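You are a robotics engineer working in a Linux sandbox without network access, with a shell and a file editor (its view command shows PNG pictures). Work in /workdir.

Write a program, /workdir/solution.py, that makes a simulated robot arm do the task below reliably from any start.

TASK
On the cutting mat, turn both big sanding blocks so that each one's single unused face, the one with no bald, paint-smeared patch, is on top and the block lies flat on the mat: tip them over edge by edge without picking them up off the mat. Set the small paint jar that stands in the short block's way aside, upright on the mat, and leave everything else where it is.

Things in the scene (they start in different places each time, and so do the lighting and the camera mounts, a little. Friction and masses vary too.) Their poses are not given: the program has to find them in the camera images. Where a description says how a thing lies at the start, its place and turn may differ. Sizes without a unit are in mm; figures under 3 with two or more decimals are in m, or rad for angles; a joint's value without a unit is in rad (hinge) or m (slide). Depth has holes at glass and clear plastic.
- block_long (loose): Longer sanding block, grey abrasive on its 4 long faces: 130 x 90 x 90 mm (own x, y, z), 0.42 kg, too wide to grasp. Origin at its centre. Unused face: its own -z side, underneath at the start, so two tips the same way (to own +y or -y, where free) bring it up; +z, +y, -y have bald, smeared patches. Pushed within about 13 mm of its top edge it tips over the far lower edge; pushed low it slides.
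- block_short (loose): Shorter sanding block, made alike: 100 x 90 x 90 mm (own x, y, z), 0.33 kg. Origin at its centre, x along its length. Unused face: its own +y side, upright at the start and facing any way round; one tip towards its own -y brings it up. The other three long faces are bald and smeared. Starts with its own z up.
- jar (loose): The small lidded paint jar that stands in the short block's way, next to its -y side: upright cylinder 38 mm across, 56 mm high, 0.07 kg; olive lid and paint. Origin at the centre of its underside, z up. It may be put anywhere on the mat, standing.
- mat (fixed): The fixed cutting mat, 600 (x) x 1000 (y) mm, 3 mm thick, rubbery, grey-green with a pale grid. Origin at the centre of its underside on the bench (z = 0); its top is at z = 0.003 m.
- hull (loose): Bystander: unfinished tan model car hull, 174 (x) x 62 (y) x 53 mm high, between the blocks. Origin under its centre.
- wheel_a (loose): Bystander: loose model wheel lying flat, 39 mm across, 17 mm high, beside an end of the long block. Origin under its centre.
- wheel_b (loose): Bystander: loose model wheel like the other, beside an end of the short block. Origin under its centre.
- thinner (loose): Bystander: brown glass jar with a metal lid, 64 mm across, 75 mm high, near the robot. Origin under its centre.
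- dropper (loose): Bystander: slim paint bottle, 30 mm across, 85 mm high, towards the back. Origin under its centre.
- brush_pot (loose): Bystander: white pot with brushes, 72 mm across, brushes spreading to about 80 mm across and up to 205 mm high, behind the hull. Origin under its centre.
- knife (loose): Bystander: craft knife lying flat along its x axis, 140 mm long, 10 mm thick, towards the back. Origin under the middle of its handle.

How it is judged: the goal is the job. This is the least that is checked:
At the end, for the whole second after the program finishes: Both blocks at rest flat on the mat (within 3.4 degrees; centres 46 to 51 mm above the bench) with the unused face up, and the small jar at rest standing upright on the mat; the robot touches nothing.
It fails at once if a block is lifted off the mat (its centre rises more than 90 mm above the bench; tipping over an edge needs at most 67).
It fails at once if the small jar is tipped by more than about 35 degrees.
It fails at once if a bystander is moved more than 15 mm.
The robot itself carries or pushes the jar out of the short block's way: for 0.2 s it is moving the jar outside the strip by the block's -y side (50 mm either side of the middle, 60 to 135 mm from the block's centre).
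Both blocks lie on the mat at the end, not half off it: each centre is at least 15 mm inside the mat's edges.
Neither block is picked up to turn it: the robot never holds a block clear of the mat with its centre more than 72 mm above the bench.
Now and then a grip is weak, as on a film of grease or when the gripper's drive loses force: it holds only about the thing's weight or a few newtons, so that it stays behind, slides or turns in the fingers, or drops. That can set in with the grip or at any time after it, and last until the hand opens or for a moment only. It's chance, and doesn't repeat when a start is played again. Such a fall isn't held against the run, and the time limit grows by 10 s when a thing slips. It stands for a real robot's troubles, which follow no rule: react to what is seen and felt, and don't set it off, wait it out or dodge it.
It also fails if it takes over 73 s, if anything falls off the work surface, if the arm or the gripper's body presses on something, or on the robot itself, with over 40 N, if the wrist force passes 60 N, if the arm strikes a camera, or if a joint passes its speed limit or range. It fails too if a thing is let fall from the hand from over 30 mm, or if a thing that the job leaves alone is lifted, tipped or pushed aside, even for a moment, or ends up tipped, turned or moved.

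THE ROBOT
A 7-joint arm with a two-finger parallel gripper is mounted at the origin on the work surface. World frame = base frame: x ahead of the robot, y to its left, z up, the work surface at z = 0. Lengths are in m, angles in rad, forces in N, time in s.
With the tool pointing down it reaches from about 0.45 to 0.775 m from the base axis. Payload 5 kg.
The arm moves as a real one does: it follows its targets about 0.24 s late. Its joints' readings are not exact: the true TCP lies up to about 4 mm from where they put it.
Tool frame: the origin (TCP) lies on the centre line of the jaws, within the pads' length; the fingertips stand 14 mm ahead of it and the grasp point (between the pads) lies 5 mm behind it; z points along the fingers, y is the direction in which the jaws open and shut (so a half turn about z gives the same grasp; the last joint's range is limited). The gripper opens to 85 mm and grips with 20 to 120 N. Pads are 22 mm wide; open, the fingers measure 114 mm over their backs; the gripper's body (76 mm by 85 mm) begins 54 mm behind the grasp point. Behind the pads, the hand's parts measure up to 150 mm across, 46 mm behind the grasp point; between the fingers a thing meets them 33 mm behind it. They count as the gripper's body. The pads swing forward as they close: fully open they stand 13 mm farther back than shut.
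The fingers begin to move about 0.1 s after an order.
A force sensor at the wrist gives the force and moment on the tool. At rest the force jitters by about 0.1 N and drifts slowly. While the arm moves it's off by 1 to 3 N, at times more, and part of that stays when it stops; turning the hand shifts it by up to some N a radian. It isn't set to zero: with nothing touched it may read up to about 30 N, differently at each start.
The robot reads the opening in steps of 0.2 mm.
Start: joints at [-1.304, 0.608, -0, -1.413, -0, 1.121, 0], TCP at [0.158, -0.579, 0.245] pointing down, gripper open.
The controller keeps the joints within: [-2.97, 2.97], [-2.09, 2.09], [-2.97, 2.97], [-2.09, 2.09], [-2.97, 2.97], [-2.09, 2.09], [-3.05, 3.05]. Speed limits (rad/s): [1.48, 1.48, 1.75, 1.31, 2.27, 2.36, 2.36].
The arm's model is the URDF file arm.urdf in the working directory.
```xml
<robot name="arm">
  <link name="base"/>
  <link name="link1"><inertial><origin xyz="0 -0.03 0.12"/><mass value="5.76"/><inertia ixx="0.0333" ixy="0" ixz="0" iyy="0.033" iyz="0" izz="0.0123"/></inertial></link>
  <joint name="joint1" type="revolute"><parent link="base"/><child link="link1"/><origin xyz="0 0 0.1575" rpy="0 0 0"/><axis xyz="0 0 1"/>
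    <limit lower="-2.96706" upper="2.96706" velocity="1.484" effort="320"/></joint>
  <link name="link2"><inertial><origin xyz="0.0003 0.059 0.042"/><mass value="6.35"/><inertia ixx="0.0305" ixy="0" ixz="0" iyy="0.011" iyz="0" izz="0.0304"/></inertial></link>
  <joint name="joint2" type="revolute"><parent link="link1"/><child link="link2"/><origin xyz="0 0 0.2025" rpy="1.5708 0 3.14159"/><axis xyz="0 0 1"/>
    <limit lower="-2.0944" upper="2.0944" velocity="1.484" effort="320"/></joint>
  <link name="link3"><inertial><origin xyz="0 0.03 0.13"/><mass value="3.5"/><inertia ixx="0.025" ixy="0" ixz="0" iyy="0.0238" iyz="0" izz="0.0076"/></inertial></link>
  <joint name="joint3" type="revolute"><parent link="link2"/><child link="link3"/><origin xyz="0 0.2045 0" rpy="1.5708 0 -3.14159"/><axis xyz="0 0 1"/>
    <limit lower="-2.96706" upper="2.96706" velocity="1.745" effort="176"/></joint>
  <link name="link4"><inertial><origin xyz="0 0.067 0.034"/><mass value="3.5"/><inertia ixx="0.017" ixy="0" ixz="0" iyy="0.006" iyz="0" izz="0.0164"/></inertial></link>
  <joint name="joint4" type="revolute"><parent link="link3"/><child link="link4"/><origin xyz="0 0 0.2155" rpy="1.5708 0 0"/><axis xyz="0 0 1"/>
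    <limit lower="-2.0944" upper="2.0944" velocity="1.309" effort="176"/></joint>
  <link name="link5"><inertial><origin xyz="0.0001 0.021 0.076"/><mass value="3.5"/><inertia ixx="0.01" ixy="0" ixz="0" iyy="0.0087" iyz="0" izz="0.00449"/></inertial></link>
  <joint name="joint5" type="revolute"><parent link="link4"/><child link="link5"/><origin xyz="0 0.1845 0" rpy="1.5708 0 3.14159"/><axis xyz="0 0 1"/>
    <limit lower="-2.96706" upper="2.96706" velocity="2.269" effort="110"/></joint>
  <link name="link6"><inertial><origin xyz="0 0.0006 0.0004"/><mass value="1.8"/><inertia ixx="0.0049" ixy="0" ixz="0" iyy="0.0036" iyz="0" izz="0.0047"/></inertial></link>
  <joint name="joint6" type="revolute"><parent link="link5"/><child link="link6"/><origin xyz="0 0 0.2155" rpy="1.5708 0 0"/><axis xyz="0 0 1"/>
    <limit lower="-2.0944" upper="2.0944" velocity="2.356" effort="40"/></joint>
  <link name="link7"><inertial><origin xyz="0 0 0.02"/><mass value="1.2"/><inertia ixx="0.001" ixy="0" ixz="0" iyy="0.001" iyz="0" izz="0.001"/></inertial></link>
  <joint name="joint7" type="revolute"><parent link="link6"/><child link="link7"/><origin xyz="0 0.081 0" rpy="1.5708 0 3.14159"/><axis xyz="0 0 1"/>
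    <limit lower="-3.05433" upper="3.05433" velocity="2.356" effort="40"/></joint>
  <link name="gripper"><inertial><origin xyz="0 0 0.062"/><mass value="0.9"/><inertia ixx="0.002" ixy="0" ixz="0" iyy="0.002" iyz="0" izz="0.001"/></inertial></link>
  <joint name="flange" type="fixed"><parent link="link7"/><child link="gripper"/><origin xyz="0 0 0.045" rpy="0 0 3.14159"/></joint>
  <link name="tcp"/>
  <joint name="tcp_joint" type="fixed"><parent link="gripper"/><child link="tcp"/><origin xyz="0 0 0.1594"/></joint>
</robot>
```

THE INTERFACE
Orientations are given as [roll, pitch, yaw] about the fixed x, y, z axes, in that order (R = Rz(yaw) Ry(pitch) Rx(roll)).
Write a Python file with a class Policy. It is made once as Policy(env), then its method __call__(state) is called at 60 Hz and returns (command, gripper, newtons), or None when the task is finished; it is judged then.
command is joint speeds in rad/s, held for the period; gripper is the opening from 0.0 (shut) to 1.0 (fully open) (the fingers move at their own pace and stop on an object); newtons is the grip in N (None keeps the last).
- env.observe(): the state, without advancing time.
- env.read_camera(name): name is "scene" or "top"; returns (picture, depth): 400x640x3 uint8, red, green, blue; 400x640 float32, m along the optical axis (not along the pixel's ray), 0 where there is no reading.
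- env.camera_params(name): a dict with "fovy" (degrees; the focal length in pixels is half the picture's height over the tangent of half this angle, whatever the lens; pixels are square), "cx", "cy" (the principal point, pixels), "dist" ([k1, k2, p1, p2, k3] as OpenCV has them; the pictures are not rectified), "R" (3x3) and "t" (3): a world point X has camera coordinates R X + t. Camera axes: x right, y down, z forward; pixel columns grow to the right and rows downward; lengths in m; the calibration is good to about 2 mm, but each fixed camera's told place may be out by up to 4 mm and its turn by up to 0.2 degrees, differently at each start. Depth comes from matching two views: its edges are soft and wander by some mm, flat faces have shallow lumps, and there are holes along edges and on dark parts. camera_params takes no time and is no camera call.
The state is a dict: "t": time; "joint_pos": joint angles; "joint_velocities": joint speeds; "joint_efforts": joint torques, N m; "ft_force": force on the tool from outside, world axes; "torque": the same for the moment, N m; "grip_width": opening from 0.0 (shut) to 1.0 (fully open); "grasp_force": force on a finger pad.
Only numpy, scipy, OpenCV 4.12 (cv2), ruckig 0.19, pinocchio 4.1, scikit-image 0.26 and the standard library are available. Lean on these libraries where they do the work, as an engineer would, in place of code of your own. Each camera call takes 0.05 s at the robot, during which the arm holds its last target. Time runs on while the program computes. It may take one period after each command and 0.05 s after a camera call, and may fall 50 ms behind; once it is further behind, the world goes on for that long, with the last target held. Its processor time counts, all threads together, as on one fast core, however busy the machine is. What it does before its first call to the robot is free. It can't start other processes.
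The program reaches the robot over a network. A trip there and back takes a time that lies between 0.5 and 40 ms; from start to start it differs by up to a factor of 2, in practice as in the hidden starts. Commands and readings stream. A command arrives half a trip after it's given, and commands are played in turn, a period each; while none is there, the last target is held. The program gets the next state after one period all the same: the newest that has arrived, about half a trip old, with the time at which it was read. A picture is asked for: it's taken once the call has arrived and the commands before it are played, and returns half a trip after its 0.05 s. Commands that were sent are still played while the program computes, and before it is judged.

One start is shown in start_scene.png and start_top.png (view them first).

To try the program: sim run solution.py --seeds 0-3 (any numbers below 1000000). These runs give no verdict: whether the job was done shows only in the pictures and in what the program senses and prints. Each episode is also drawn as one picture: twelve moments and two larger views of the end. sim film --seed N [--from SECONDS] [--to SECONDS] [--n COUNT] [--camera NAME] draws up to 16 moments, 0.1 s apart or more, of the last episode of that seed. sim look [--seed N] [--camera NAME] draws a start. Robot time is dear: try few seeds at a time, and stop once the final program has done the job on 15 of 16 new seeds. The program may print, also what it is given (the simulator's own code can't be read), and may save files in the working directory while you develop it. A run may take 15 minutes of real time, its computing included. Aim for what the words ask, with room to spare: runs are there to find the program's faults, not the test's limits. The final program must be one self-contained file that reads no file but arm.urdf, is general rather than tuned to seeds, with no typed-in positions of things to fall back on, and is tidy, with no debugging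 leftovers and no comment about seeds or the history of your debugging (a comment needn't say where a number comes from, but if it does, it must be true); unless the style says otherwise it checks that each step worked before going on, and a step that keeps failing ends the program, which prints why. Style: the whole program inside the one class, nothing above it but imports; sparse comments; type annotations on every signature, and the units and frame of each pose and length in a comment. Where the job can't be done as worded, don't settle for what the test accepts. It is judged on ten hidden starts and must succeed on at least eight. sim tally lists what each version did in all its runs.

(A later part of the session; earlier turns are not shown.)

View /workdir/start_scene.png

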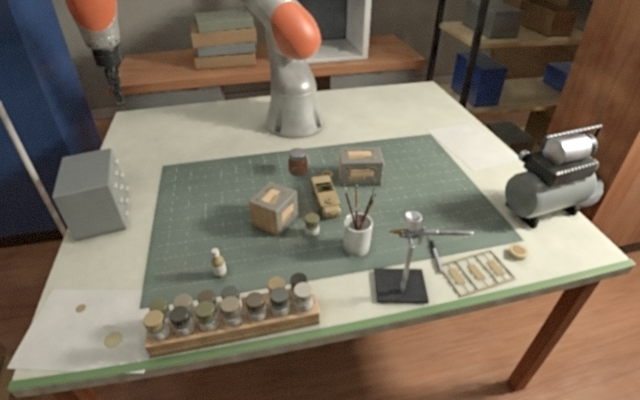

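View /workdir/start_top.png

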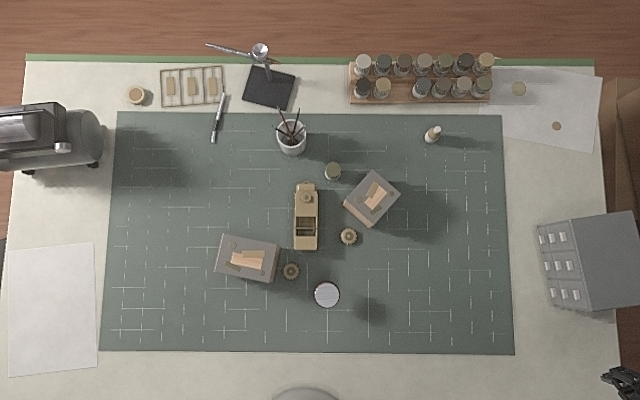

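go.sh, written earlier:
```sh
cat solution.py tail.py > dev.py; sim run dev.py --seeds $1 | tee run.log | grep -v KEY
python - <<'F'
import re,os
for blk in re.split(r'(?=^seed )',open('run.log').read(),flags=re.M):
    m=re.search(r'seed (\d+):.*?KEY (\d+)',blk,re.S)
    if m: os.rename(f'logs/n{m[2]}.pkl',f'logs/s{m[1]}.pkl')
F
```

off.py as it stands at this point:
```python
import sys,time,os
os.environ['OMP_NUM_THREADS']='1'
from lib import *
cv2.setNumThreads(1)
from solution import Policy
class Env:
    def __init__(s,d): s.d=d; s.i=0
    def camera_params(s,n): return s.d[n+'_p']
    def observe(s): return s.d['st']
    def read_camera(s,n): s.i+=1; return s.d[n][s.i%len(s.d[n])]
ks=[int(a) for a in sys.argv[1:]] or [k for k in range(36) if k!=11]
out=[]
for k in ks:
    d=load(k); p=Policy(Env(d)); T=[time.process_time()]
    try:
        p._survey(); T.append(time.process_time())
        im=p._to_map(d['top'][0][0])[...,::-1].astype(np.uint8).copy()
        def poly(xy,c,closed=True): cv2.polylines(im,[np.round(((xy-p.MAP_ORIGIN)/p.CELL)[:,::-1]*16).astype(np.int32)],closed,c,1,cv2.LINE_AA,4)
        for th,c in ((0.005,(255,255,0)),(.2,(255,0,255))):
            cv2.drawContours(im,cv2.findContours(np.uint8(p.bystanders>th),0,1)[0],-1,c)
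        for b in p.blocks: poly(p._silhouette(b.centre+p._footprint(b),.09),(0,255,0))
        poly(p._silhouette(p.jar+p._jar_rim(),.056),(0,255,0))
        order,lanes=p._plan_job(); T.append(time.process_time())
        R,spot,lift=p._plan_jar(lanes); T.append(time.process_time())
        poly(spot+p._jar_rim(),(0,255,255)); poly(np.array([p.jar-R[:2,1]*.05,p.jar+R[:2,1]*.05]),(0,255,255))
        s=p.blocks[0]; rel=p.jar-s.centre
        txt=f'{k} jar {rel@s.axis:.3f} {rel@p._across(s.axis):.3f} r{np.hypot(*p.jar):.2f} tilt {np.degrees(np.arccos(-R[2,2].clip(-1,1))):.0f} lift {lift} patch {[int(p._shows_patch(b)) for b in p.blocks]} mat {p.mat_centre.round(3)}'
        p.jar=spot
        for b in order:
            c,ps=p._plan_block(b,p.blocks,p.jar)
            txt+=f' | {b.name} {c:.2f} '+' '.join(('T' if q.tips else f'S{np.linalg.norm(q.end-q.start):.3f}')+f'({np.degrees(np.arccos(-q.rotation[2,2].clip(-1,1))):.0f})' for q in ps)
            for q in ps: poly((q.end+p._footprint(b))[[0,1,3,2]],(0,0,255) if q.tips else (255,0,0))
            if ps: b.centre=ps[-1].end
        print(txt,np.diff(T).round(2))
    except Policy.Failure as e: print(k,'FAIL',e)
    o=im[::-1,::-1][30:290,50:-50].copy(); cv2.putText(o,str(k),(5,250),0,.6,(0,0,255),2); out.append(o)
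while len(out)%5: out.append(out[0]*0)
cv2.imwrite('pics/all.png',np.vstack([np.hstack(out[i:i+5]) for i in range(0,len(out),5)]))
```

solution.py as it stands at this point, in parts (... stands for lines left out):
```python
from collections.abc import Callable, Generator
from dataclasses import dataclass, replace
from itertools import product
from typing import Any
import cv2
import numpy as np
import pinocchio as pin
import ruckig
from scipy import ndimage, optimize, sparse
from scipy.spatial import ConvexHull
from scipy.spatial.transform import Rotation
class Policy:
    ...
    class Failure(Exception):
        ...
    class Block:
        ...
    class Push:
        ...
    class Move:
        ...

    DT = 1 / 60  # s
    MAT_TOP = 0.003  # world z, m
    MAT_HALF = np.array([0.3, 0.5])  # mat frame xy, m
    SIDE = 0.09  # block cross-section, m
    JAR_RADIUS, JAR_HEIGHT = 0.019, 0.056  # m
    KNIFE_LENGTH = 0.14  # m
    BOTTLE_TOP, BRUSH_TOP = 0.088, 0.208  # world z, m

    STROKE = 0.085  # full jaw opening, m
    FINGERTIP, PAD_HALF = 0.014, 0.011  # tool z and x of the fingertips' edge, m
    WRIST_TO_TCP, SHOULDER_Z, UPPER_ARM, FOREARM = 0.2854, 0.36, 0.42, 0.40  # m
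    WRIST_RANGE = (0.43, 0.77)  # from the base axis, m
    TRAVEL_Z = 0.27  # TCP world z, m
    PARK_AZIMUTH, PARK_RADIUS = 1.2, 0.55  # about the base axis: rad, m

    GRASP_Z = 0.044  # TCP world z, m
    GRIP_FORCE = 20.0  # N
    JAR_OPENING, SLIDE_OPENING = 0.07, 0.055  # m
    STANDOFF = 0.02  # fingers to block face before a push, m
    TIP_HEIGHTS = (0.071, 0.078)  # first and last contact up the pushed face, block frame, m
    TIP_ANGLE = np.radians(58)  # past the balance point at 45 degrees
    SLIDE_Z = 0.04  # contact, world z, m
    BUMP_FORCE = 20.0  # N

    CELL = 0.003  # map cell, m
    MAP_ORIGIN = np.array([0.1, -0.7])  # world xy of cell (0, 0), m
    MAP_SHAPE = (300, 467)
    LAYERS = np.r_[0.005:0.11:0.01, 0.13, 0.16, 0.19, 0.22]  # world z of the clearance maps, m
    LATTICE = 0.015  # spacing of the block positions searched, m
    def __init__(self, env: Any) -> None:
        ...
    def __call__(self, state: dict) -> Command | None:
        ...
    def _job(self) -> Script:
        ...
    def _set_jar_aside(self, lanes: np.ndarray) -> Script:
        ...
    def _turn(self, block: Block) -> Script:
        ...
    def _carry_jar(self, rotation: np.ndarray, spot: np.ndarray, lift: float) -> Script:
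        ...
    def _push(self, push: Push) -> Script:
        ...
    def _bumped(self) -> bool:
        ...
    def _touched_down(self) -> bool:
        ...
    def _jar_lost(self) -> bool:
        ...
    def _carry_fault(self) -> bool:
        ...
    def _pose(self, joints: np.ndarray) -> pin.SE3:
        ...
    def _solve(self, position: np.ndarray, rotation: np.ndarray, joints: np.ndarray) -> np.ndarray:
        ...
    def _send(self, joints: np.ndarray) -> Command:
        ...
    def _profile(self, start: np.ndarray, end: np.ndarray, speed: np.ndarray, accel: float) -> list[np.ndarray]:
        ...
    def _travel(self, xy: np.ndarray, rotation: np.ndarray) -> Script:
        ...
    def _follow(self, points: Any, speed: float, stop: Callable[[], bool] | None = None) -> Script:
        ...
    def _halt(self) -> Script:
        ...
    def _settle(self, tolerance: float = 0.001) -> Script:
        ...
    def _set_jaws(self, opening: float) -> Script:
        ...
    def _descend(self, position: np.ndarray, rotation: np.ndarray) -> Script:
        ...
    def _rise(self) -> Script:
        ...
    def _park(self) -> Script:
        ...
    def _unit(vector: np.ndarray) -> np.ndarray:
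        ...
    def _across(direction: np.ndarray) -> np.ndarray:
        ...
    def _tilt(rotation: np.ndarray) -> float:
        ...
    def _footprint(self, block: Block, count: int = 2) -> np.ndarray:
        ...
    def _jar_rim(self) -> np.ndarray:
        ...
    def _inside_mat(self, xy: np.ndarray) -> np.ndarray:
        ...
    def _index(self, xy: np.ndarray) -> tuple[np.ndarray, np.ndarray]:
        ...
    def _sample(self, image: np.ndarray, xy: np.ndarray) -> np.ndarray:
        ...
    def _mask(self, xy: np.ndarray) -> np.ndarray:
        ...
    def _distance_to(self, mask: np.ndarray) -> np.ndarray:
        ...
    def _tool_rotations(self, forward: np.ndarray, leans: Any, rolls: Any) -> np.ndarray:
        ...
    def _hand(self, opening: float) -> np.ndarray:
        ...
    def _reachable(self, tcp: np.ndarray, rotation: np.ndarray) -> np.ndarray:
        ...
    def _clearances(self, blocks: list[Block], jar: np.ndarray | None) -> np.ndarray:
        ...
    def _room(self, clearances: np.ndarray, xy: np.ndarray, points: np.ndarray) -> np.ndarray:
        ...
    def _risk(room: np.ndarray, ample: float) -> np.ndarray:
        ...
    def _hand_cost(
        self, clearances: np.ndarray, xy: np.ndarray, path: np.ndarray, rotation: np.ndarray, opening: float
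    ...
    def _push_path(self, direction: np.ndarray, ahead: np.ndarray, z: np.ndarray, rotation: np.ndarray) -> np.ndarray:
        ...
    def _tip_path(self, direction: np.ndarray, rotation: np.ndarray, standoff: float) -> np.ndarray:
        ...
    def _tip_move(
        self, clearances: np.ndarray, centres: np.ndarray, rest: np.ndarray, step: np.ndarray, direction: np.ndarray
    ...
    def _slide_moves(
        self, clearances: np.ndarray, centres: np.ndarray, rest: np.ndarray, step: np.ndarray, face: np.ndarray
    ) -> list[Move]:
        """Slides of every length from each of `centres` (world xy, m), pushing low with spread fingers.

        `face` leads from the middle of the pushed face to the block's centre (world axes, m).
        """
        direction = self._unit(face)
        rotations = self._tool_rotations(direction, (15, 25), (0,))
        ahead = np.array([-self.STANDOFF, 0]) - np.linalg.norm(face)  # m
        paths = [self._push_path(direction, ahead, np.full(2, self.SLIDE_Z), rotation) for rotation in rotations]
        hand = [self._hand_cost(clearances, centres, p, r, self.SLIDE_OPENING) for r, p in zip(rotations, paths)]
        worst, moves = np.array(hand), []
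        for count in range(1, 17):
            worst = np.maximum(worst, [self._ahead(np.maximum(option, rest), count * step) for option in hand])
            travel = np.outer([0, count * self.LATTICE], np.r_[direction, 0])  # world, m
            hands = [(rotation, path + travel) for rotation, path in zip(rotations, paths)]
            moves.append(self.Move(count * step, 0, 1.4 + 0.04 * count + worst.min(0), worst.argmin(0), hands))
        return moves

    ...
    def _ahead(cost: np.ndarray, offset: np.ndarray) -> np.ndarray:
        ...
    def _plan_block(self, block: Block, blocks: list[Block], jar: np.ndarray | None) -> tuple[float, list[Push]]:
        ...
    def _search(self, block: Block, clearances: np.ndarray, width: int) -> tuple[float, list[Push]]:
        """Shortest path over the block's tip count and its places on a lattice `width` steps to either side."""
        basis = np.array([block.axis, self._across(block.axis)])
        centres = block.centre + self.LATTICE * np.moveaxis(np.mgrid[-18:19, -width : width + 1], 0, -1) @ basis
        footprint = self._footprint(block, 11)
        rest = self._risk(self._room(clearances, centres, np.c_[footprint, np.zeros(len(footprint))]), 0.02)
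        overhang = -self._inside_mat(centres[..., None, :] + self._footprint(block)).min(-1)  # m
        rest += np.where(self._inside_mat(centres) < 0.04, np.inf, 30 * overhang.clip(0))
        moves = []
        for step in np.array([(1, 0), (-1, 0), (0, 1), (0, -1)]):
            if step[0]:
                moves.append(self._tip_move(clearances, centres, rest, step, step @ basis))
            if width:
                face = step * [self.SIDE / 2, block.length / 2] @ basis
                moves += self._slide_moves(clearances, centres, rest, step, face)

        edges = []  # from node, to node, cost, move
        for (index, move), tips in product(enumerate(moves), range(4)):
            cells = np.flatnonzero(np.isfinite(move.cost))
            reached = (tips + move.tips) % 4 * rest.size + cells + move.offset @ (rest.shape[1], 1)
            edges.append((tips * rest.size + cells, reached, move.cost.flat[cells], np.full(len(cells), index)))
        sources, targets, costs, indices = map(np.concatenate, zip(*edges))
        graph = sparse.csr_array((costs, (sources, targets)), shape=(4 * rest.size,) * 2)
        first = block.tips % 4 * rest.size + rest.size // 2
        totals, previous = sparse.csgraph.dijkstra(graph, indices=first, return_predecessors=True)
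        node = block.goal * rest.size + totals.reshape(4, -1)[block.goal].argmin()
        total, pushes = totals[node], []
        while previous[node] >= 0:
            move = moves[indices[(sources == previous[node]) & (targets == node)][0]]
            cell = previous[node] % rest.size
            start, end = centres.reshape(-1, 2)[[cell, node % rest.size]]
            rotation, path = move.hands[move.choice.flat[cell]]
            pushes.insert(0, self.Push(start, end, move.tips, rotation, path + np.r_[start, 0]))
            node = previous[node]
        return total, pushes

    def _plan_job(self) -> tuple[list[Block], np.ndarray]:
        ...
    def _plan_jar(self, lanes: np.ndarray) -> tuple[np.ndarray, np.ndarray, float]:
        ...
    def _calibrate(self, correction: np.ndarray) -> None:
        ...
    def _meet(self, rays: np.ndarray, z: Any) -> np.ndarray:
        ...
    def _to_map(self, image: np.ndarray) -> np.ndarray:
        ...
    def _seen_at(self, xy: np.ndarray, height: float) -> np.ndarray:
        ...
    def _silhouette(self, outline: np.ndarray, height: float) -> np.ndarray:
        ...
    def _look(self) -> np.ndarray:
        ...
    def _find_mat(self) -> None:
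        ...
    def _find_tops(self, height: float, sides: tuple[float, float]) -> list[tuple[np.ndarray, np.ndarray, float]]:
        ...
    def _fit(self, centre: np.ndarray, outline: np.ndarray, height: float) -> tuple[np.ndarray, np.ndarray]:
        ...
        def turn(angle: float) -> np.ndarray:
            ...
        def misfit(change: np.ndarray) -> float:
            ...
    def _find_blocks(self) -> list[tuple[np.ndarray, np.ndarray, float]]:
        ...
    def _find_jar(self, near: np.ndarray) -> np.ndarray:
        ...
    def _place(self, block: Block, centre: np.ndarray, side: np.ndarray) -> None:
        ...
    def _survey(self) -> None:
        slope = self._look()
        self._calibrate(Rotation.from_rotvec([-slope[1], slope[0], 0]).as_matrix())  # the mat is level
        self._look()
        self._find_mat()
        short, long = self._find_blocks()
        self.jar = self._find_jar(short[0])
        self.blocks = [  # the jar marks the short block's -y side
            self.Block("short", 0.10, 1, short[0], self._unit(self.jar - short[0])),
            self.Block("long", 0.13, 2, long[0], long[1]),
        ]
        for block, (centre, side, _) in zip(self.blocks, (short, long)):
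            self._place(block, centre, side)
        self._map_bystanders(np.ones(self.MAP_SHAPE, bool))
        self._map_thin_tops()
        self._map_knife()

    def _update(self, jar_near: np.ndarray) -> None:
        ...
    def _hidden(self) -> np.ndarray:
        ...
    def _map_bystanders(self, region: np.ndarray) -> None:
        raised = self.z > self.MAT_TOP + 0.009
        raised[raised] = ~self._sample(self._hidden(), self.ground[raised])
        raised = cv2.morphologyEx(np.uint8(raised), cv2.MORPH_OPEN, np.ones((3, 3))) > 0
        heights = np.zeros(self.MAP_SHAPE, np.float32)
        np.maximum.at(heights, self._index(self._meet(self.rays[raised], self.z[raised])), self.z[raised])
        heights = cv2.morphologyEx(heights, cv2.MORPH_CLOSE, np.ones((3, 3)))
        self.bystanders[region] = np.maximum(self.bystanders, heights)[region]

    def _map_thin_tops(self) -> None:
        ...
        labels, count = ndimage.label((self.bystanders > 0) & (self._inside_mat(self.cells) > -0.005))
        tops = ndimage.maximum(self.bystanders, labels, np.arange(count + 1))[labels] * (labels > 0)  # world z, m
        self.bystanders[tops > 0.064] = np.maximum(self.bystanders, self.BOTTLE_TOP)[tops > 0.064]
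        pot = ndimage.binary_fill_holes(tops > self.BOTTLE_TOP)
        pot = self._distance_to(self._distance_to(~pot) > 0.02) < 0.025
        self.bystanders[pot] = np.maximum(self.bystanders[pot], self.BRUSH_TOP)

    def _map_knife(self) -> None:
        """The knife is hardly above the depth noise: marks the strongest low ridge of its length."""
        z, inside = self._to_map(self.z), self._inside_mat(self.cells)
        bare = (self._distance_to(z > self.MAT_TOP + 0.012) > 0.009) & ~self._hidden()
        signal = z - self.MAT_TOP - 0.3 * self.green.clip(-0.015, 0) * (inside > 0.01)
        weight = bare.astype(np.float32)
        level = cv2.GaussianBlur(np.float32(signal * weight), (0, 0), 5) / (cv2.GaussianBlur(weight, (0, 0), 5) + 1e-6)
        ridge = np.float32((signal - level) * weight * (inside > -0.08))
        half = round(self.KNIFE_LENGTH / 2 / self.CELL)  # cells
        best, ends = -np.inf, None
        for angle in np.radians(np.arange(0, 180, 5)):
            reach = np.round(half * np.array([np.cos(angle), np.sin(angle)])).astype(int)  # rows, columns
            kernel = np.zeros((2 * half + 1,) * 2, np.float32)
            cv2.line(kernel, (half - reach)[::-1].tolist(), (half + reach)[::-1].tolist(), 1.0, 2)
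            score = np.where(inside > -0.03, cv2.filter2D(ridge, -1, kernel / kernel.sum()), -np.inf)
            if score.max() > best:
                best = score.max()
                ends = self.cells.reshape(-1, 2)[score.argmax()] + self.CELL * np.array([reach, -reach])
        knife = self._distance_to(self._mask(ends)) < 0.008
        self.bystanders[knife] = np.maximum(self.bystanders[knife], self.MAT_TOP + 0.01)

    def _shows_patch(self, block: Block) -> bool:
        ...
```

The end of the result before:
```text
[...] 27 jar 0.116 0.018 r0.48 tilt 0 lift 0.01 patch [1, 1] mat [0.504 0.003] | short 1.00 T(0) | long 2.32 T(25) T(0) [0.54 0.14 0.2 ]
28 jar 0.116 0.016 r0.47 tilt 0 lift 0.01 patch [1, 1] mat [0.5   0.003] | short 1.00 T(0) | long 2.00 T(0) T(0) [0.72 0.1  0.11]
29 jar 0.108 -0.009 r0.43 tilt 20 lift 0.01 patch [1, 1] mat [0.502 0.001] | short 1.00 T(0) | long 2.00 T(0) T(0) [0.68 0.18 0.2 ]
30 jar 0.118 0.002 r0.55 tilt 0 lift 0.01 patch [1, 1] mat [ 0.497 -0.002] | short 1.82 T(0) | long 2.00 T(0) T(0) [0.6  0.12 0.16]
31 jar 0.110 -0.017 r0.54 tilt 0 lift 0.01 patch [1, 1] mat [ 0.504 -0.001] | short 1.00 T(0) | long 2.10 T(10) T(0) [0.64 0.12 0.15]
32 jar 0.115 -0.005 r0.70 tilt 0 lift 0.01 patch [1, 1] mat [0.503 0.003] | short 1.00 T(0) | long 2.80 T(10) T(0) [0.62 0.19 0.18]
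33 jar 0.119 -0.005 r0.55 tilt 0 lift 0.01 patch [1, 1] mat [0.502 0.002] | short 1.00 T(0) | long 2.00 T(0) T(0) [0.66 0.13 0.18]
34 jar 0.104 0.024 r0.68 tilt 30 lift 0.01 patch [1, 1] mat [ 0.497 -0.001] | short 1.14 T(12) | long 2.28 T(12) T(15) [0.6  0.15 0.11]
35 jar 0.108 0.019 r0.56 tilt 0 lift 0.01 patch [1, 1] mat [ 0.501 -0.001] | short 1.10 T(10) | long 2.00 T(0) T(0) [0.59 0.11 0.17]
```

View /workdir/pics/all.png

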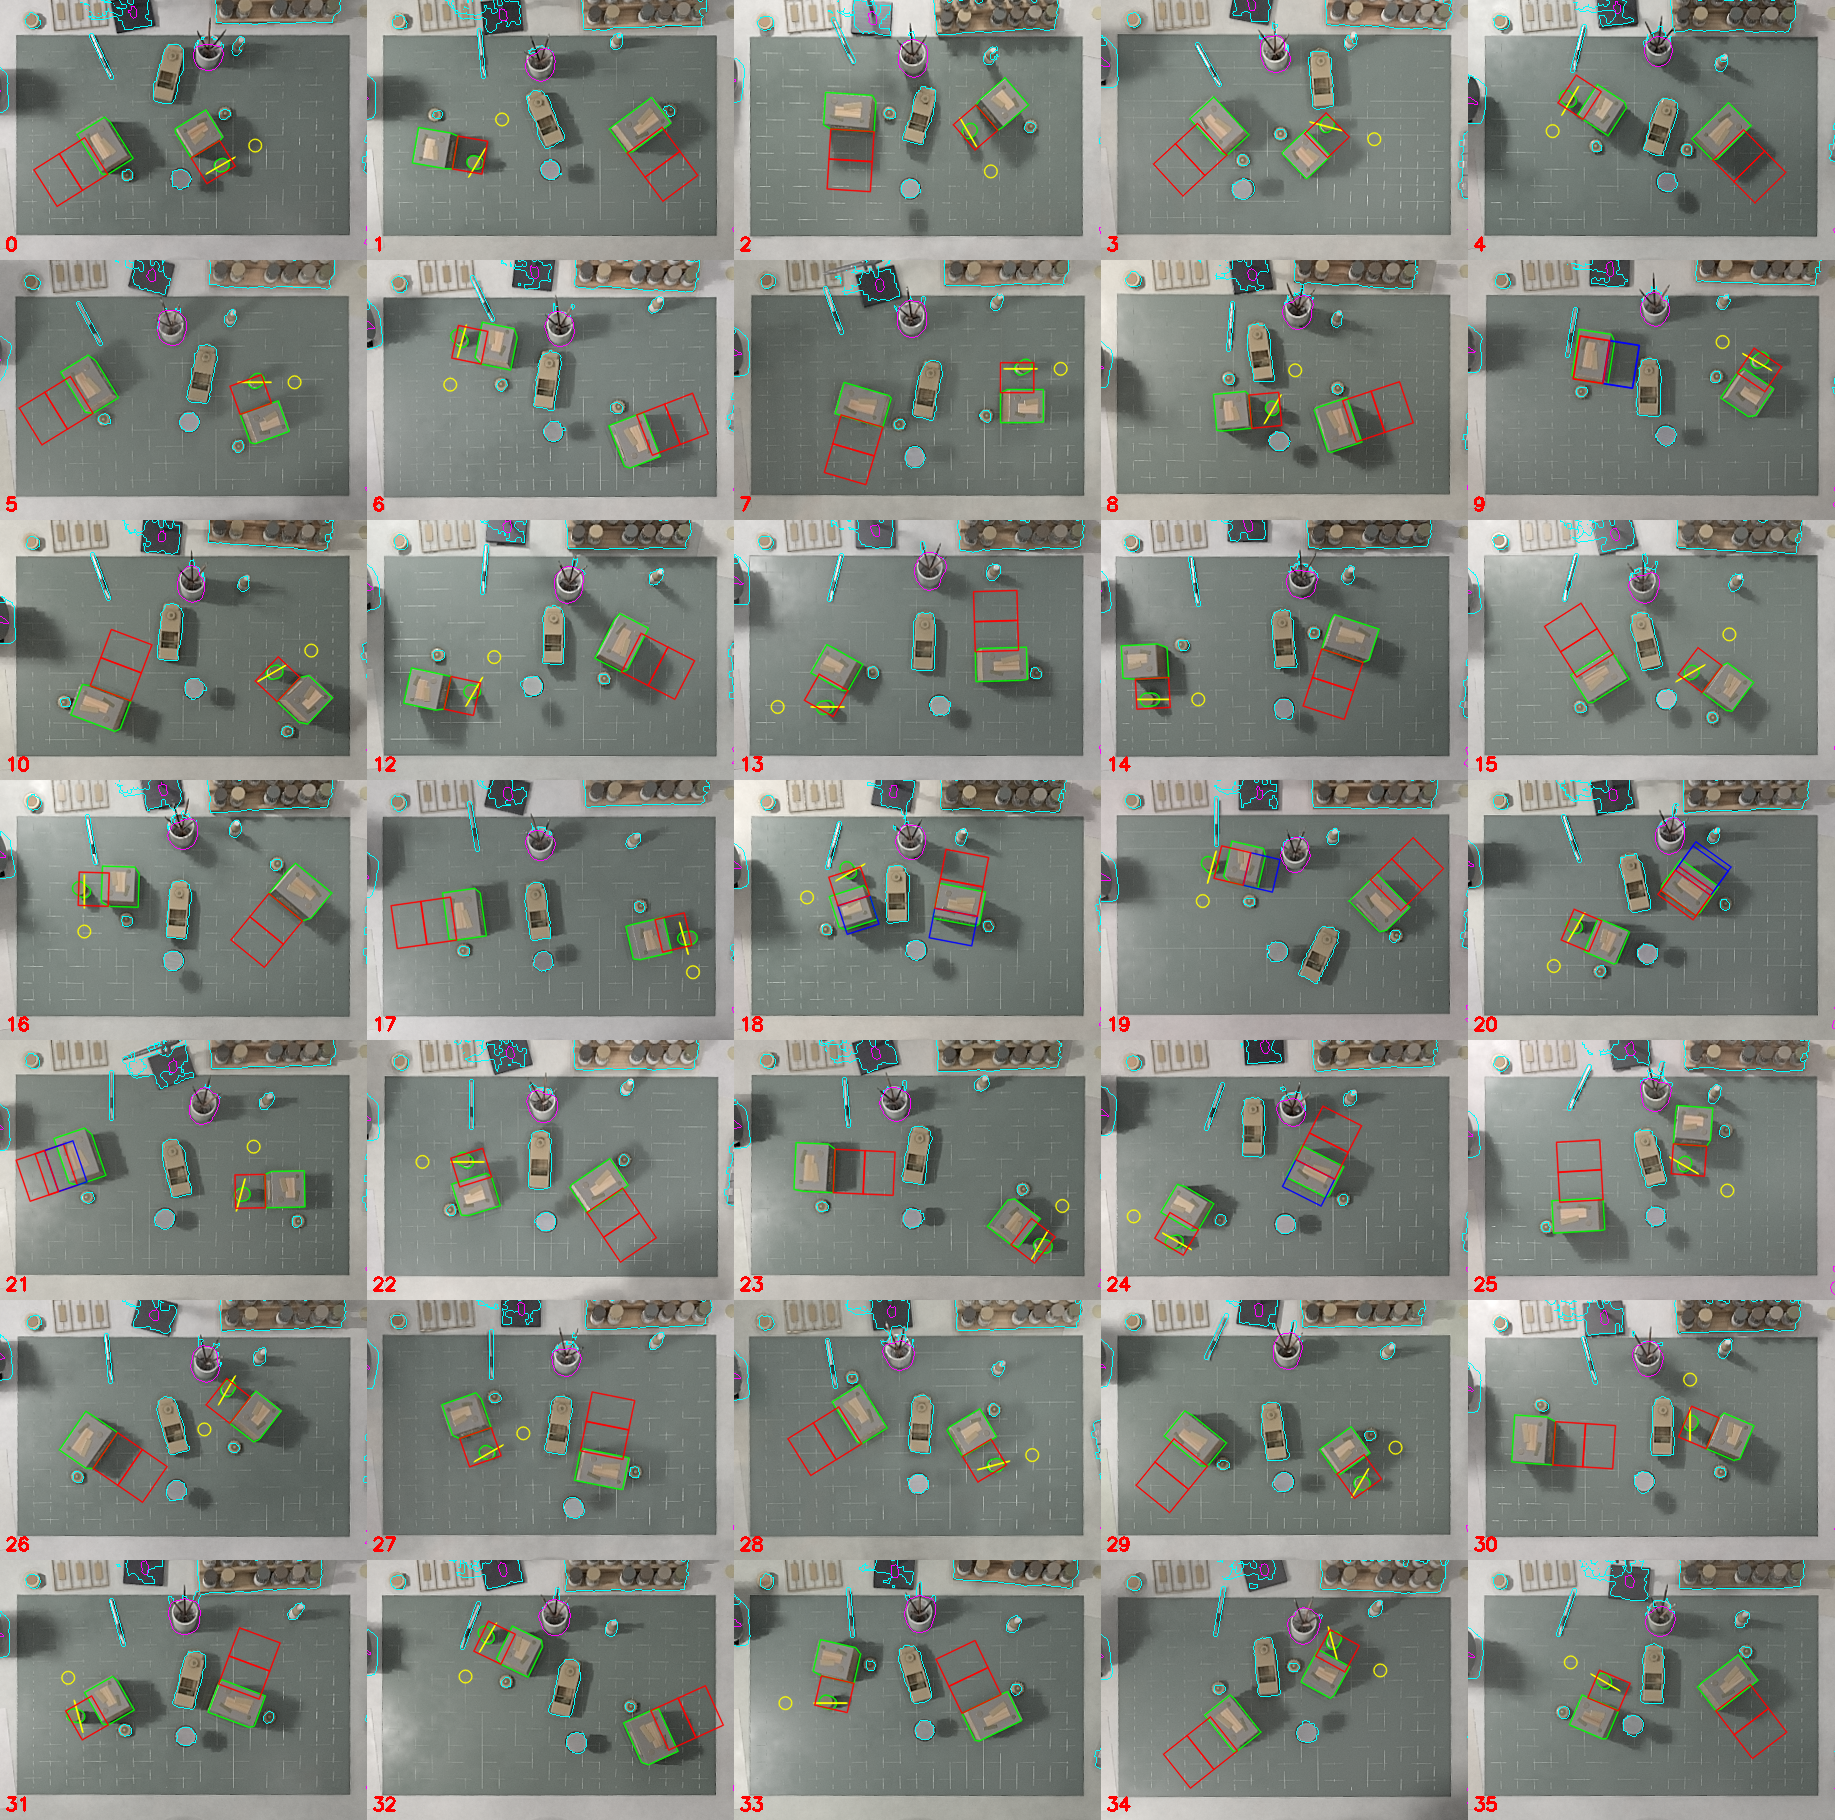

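```bash
cd /workdir; cat > e3.py <<'E'
exec(open('ed.py').read())
rep('''    SLIDE_Z = 0.04  # contact, world z, m
''','''    SLIDE_POSES = ((15, 0.04), (25, 0.04), (0, 0.052))  # lean in degrees, contact's world z in m
''')
rep('''        rotations = self._tool_rotations(direction, (15, 25), (0,))
''','''        leans, heights = zip(*self.SLIDE_POSES)
        rotations = self._tool_rotations(direction, leans, (0,))
''')
rep("np.full(2, self.SLIDE_Z), rotation) for rotation in rotations]","np.full(2, z), rotation) for z, rotation in zip(heights, rotations)]")
rep("(0.43, 0.77)","(0.43, 0.785)")
open('solution.py','w').write(s)
E
python e3.py; export OMP_NUM_THREADS=1 OPENBLAS_NUM_THREADS=1; python off.py 9 18 19 20 34;  python -c "
import cv2;i=cv2.imread('pics/all.png');w=i.shape[1]//5
i=cv2.resize(i,None,fx=2.2,fy=2.2,interpolation=2);w=i.shape[1]//5
import numpy as np
cv2.imwrite('pics/all.png',np.vstack([np.hstack([i[:,:w],i[:,2*w:3*w]]),i[:,3*w:5*w]]))"
```

View /workdir/pics/all.png

```text
9 jar 0.106 0.019 r0.68 tilt 0 lift 0.01 patch [1, 1] mat [ 0.502 -0.005] | short 1.00 T(0) | long 6.71 S0.045(15) S0.210(0) T(15) T(10) [0.51 0.47 0.13]
18 jar 0.114 -0.016 r0.66 tilt 0 lift 0.01 patch [1, 1] mat [ 0.5   -0.001] | short 2.44 S0.015(15) T(0) | long 3.69 S0.060(15) T(10) T(0) [0.62 0.98 0.14]
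19 jar 0.104 0.019 r0.68 tilt 0 lift 0.01 patch [1, 1] mat [0.504 0.001] | short 5.17 S0.015(0) T(25) | long 2.00 T(0) T(0) [0.62 0.73 0.18]
20 jar 0.108 -0.003 r0.52 tilt 0 lift 0.01 patch [1, 1] mat [0.503 0.   ] | short 3.30 T(15) | long 6.24 S0.075(15) T(0) S0.090(0) T(0) [0.63 0.98 0.18]
34 jar 0.104 0.024 r0.68 tilt 30 lift 0.01 patch [1, 1] mat [ 0.497 -0.001] | short 1.14 T(12) | long 2.28 T(12) T(15) [0.61 0.17 0.21]
```

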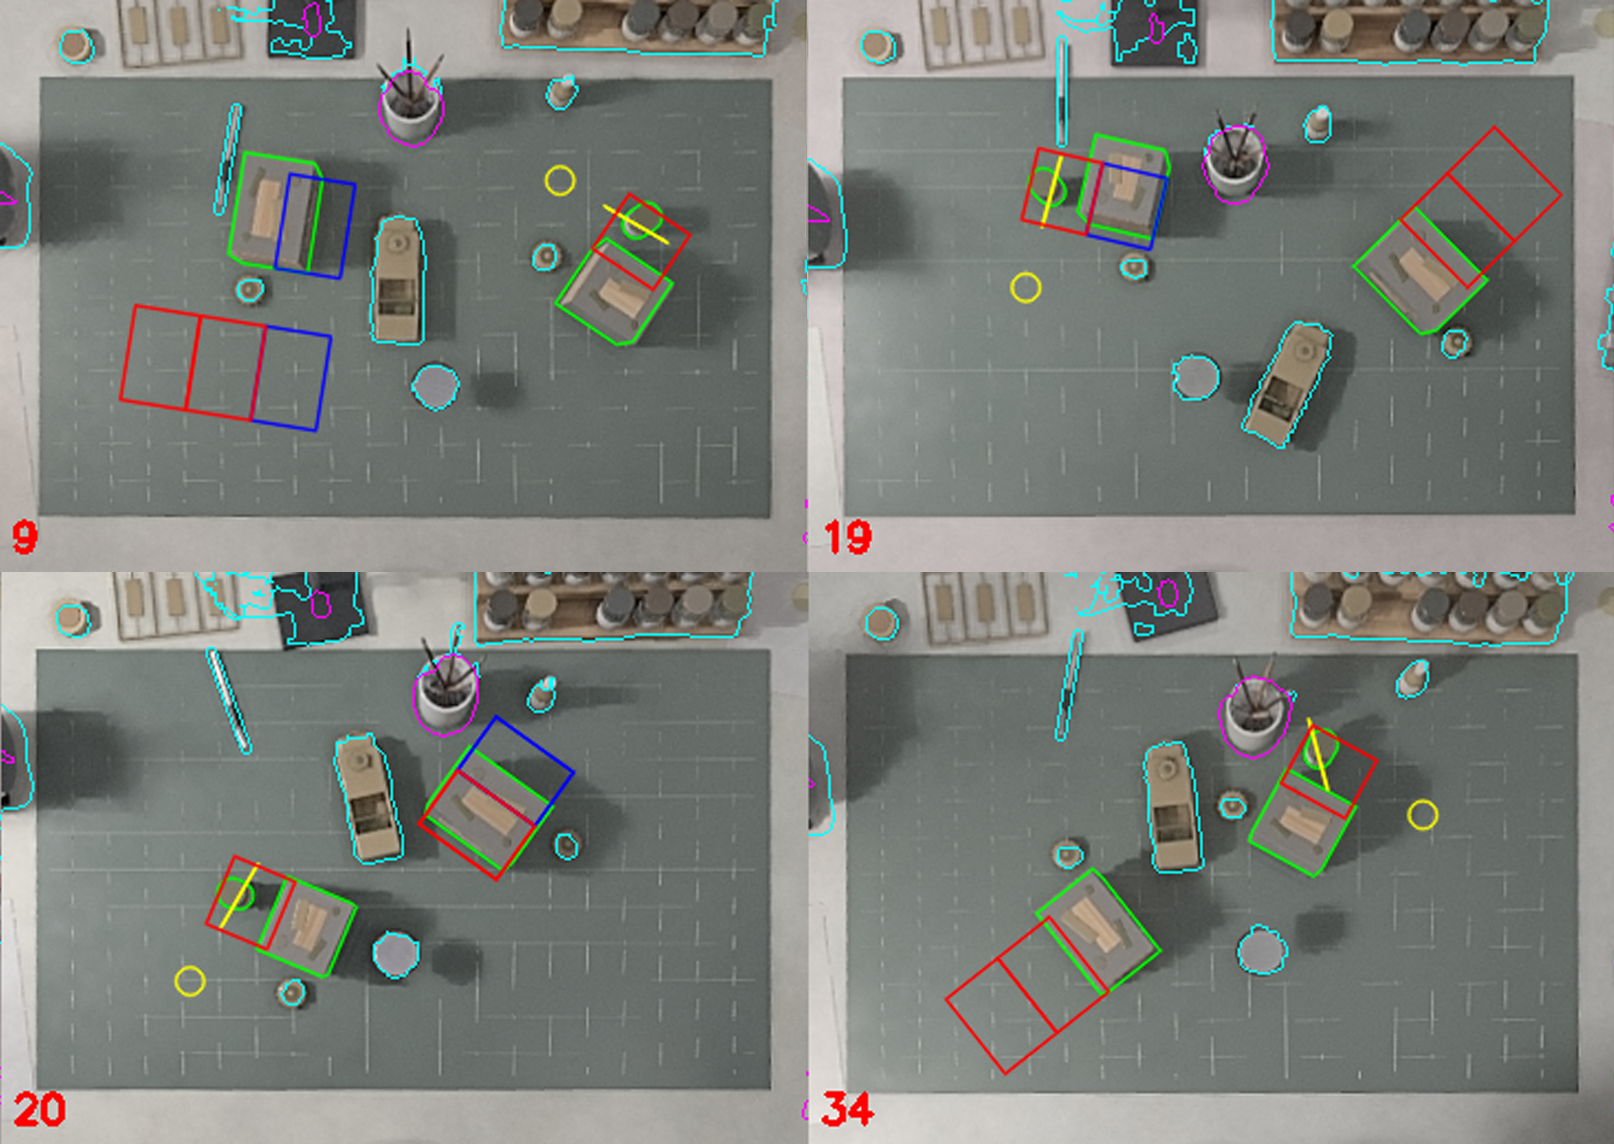

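```bash
cd /workdir; cat > e4.py <<'E'
exec(open('ed.py').read())
a=s.index("        self.bystanders[region] ="); b=s.index("    def _map_knife(")
s=s[:a]+'''        self._restore_blurred(heights)
        self.bystanders[region] = np.maximum(self.bystanders, heights)[region]

    def _restore_blurred(self, heights: np.ndarray) -> None:
        """Puts back into a height map (world z, m) what depth blurs away: wheel rims, a nozzle, the brushes."""
        labels, count = ndimage.label((heights > 0) & (self._inside_mat(self.cells) > -0.005))
        tops = ndimage.maximum(heights, labels, np.arange(count + 1))[labels] * (labels > 0)  # world z, m
        wheels = self._distance_to((tops > self.WHEEL_TOP - 0.005) & (tops < self.WHEEL_TOP + 0.01)) < 0.005
        pot_core = self._distance_to(~ndimage.binary_fill_holes(tops > self.BOTTLE_TOP)) > 0.02
        pot = self._distance_to(pot_core) < 0.025
        for mask, top in ((wheels, self.WHEEL_TOP), (tops > 0.064, self.BOTTLE_TOP), (pot, self.BRUSH_TOP)):
            heights[mask] = np.maximum(heights[mask], top)

'''+s[b:]
rep("        self._map_thin_tops()\n","")
rep("BOTTLE_TOP, BRUSH_TOP = 0.088, 0.208","WHEEL_TOP, BOTTLE_TOP, BRUSH_TOP = 0.02, 0.088, 0.208")
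rep("self._footprint(block, 11)","self._footprint(block, 14)")
open('solution.py','w').write(s)
E
python e4.py; export OMP_NUM_THREADS=1 OPENBLAS_NUM_THREADS=1; python off.py 9 18 19 20 34; bash go.sh 19-20; bash go.sh 10;  bash go.sh 34
```

```text
9 jar 0.106 0.019 r0.68 tilt 0 lift 0.01 patch [1, 1] mat [ 0.502 -0.005] | short 1.00 T(0) | long 8.14 S0.045(15) S0.210(15) T(15) T(10) [0.78 0.83 0.27]
18 jar 0.114 -0.016 r0.66 tilt 0 lift 0.01 patch [1, 1] mat [ 0.5   -0.001] | short 3.38 T(0) T(12) T(24) | long 3.78 S0.060(15) T(10) T(0) [0.49 0.66 0.19]
19 jar 0.104 0.019 r0.68 tilt 0 lift 0.01 patch [1, 1] mat [0.504 0.001] | short 5.17 S0.015(0) T(25) | long 2.00 T(0) T(0) [0.5  0.5  0.12]
20 jar 0.108 -0.003 r0.52 tilt 0 lift 0.01 patch [1, 1] mat [0.503 0.   ] | short 3.30 T(15) | long 6.24 S0.075(15) T(0) S0.090(0) T(0) [0.5  0.8  0.18]
34 jar 0.104 0.024 r0.68 tilt 30 lift 0.01 patch [1, 1] mat [ 0.497 -0.001] | short 1.14 T(12) | long 2.28 T(12) T(15) [0.52 0.12 0.13]
seed 19: ran (46.2 s, 1.54 s of it while the program computed)
  peaks (forces smoothed over 0.04 s; joint_speed as a share of its limit): {'wrist_N': 4.31, 'joint_speed': 0.75}
  printed:
    0.1 jar lift 0.01 held True jar err (tool x,y) [0.8 3.2] blocks [0.0, 0.6]
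    12.1 slide 0.015 tilt 0 short err fwd/lat [-2.6 -0.1] yaw -0.3 patch True jar 0.1 newcells 52
    19.9 tip 0.090 tilt 33 short err fwd/lat [ 3.3 -1.3] yaw -0.1 patch False jar 0.1 newcells 37
    28.1 tip 0.090 tilt 0 long err fwd/lat [ 2.4 -3.6] yaw 0.2 patch True jar 0.3 newcells 91
    36.6 tip 0.090 tilt 0 long err fwd/lat [2.5 1.1] yaw -0.4 patch False jar 0.1 newcells 14
    Done at 44.9 s: both unused faces are up and the jar stands aside
seed 20: ran (56.35 s, 2.32 s of it while the program computed)
  peaks (forces smoothed over 0.04 s; joint_speed as a share of its limit): {'wrist_N': 6.92, 'joint_speed': 0.75}
  printed:
    0.0 jar lift 0.01 held True jar err (tool x,y) [ 1.8 -0.1] blocks [0.3, 0.2]
    12.5 tip 0.090 tilt 15 short err fwd/lat [ 2.1 -2.2] yaw -0.3 patch False jar 0.3 newcells 50
    20.7 slide 0.075 tilt 15 long err fwd/lat [0.7 0.7] yaw 0.3 patch True jar 0.0 newcells 89
    29.5 tip 0.090 tilt 0 long err fwd/lat [-0.5 -0.2] yaw -0.1 patch True jar 0.3 newcells 27
    37.8 slide 0.090 tilt 0 long err fwd/lat [2.6 0.7] yaw -0.3 patch True jar 0.2 newcells 30
    46.5 tip 0.090 tilt 0 long err fwd/lat [-0.5  0.6] yaw 0.5 patch False jar 0.1 newcells 13
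    Done at 55.0 s: both unused faces are up and the jar stands aside
seed 19 drawn, picture: /workdir/pics/film_40_19.png
seed 20 drawn, picture: /workdir/pics/film_40_20.png
2 run
seed 10: ran (56.27 s, 1.61 s of it while the program computed)
  peaks (forces smoothed over 0.04 s; joint_speed as a share of its limit): {'wrist_N': 7.77, 'joint_speed': 0.75}
  printed:
    0.0 jar lift 0.01 held True jar err (tool x,y) [ 0.4 -0.3] blocks [0.1, 0.1]
    11.3 tip 0.090 tilt 0 short err fwd/lat [ 1.4 -0.7] yaw 0.9 patch False jar 0.2 newcells 23
    19.1 slide 0.060 tilt 15 long err fwd/lat [-1.7 -0.7] yaw -0.6 patch True jar 0.2 newcells 19
    28.0 slide 0.210 tilt 0 long err fwd/lat [-6.2 -2.4] yaw -0.0 patch True jar 0.2 newcells 29
    38.5 tip 0.090 tilt 15 long err fwd/lat [ 0.8 -0.5] yaw 0.1 patch True jar 0.1 newcells 18
    46.7 tip 0.090 tilt 0 long err fwd/lat [ 1.  -1.3] yaw -0.0 patch False jar 0.1 newcells 8
    Done at 54.9 s: both unused faces are up and the jar stands aside
seed 10 drawn, picture: /workdir/pics/film_41_10.png
1 run
seed 34: ran (37.95 s, 0.82 s of it while the program computed)
  peaks (forces smoothed over 0.04 s; joint_speed as a share of its limit): {'wrist_N': 4.44, 'joint_speed': 0.75}
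  printed:
    0.0 jar lift 0.01 held True jar err (tool x,y) [-0.7 -0.3] blocks [0.1, 0.2]
    11.3 tip 0.090 tilt 12 short err fwd/lat [-0.8  0.6] yaw 0.6 patch False jar 0.5 newcells 98
    19.6 tip 0.090 tilt 12 long err fwd/lat [3.  0.7] yaw 0.4 patch True jar 0.5 newcells 218
    27.9 tip 0.090 tilt 15 long err fwd/lat [2.  0.3] yaw 1.2 patch False jar 0.3 newcells 47
    Done at 36.6 s: both unused faces are up and the jar stands aside
seed 34 drawn, picture: /workdir/pics/film_42_34.png
1 run
```

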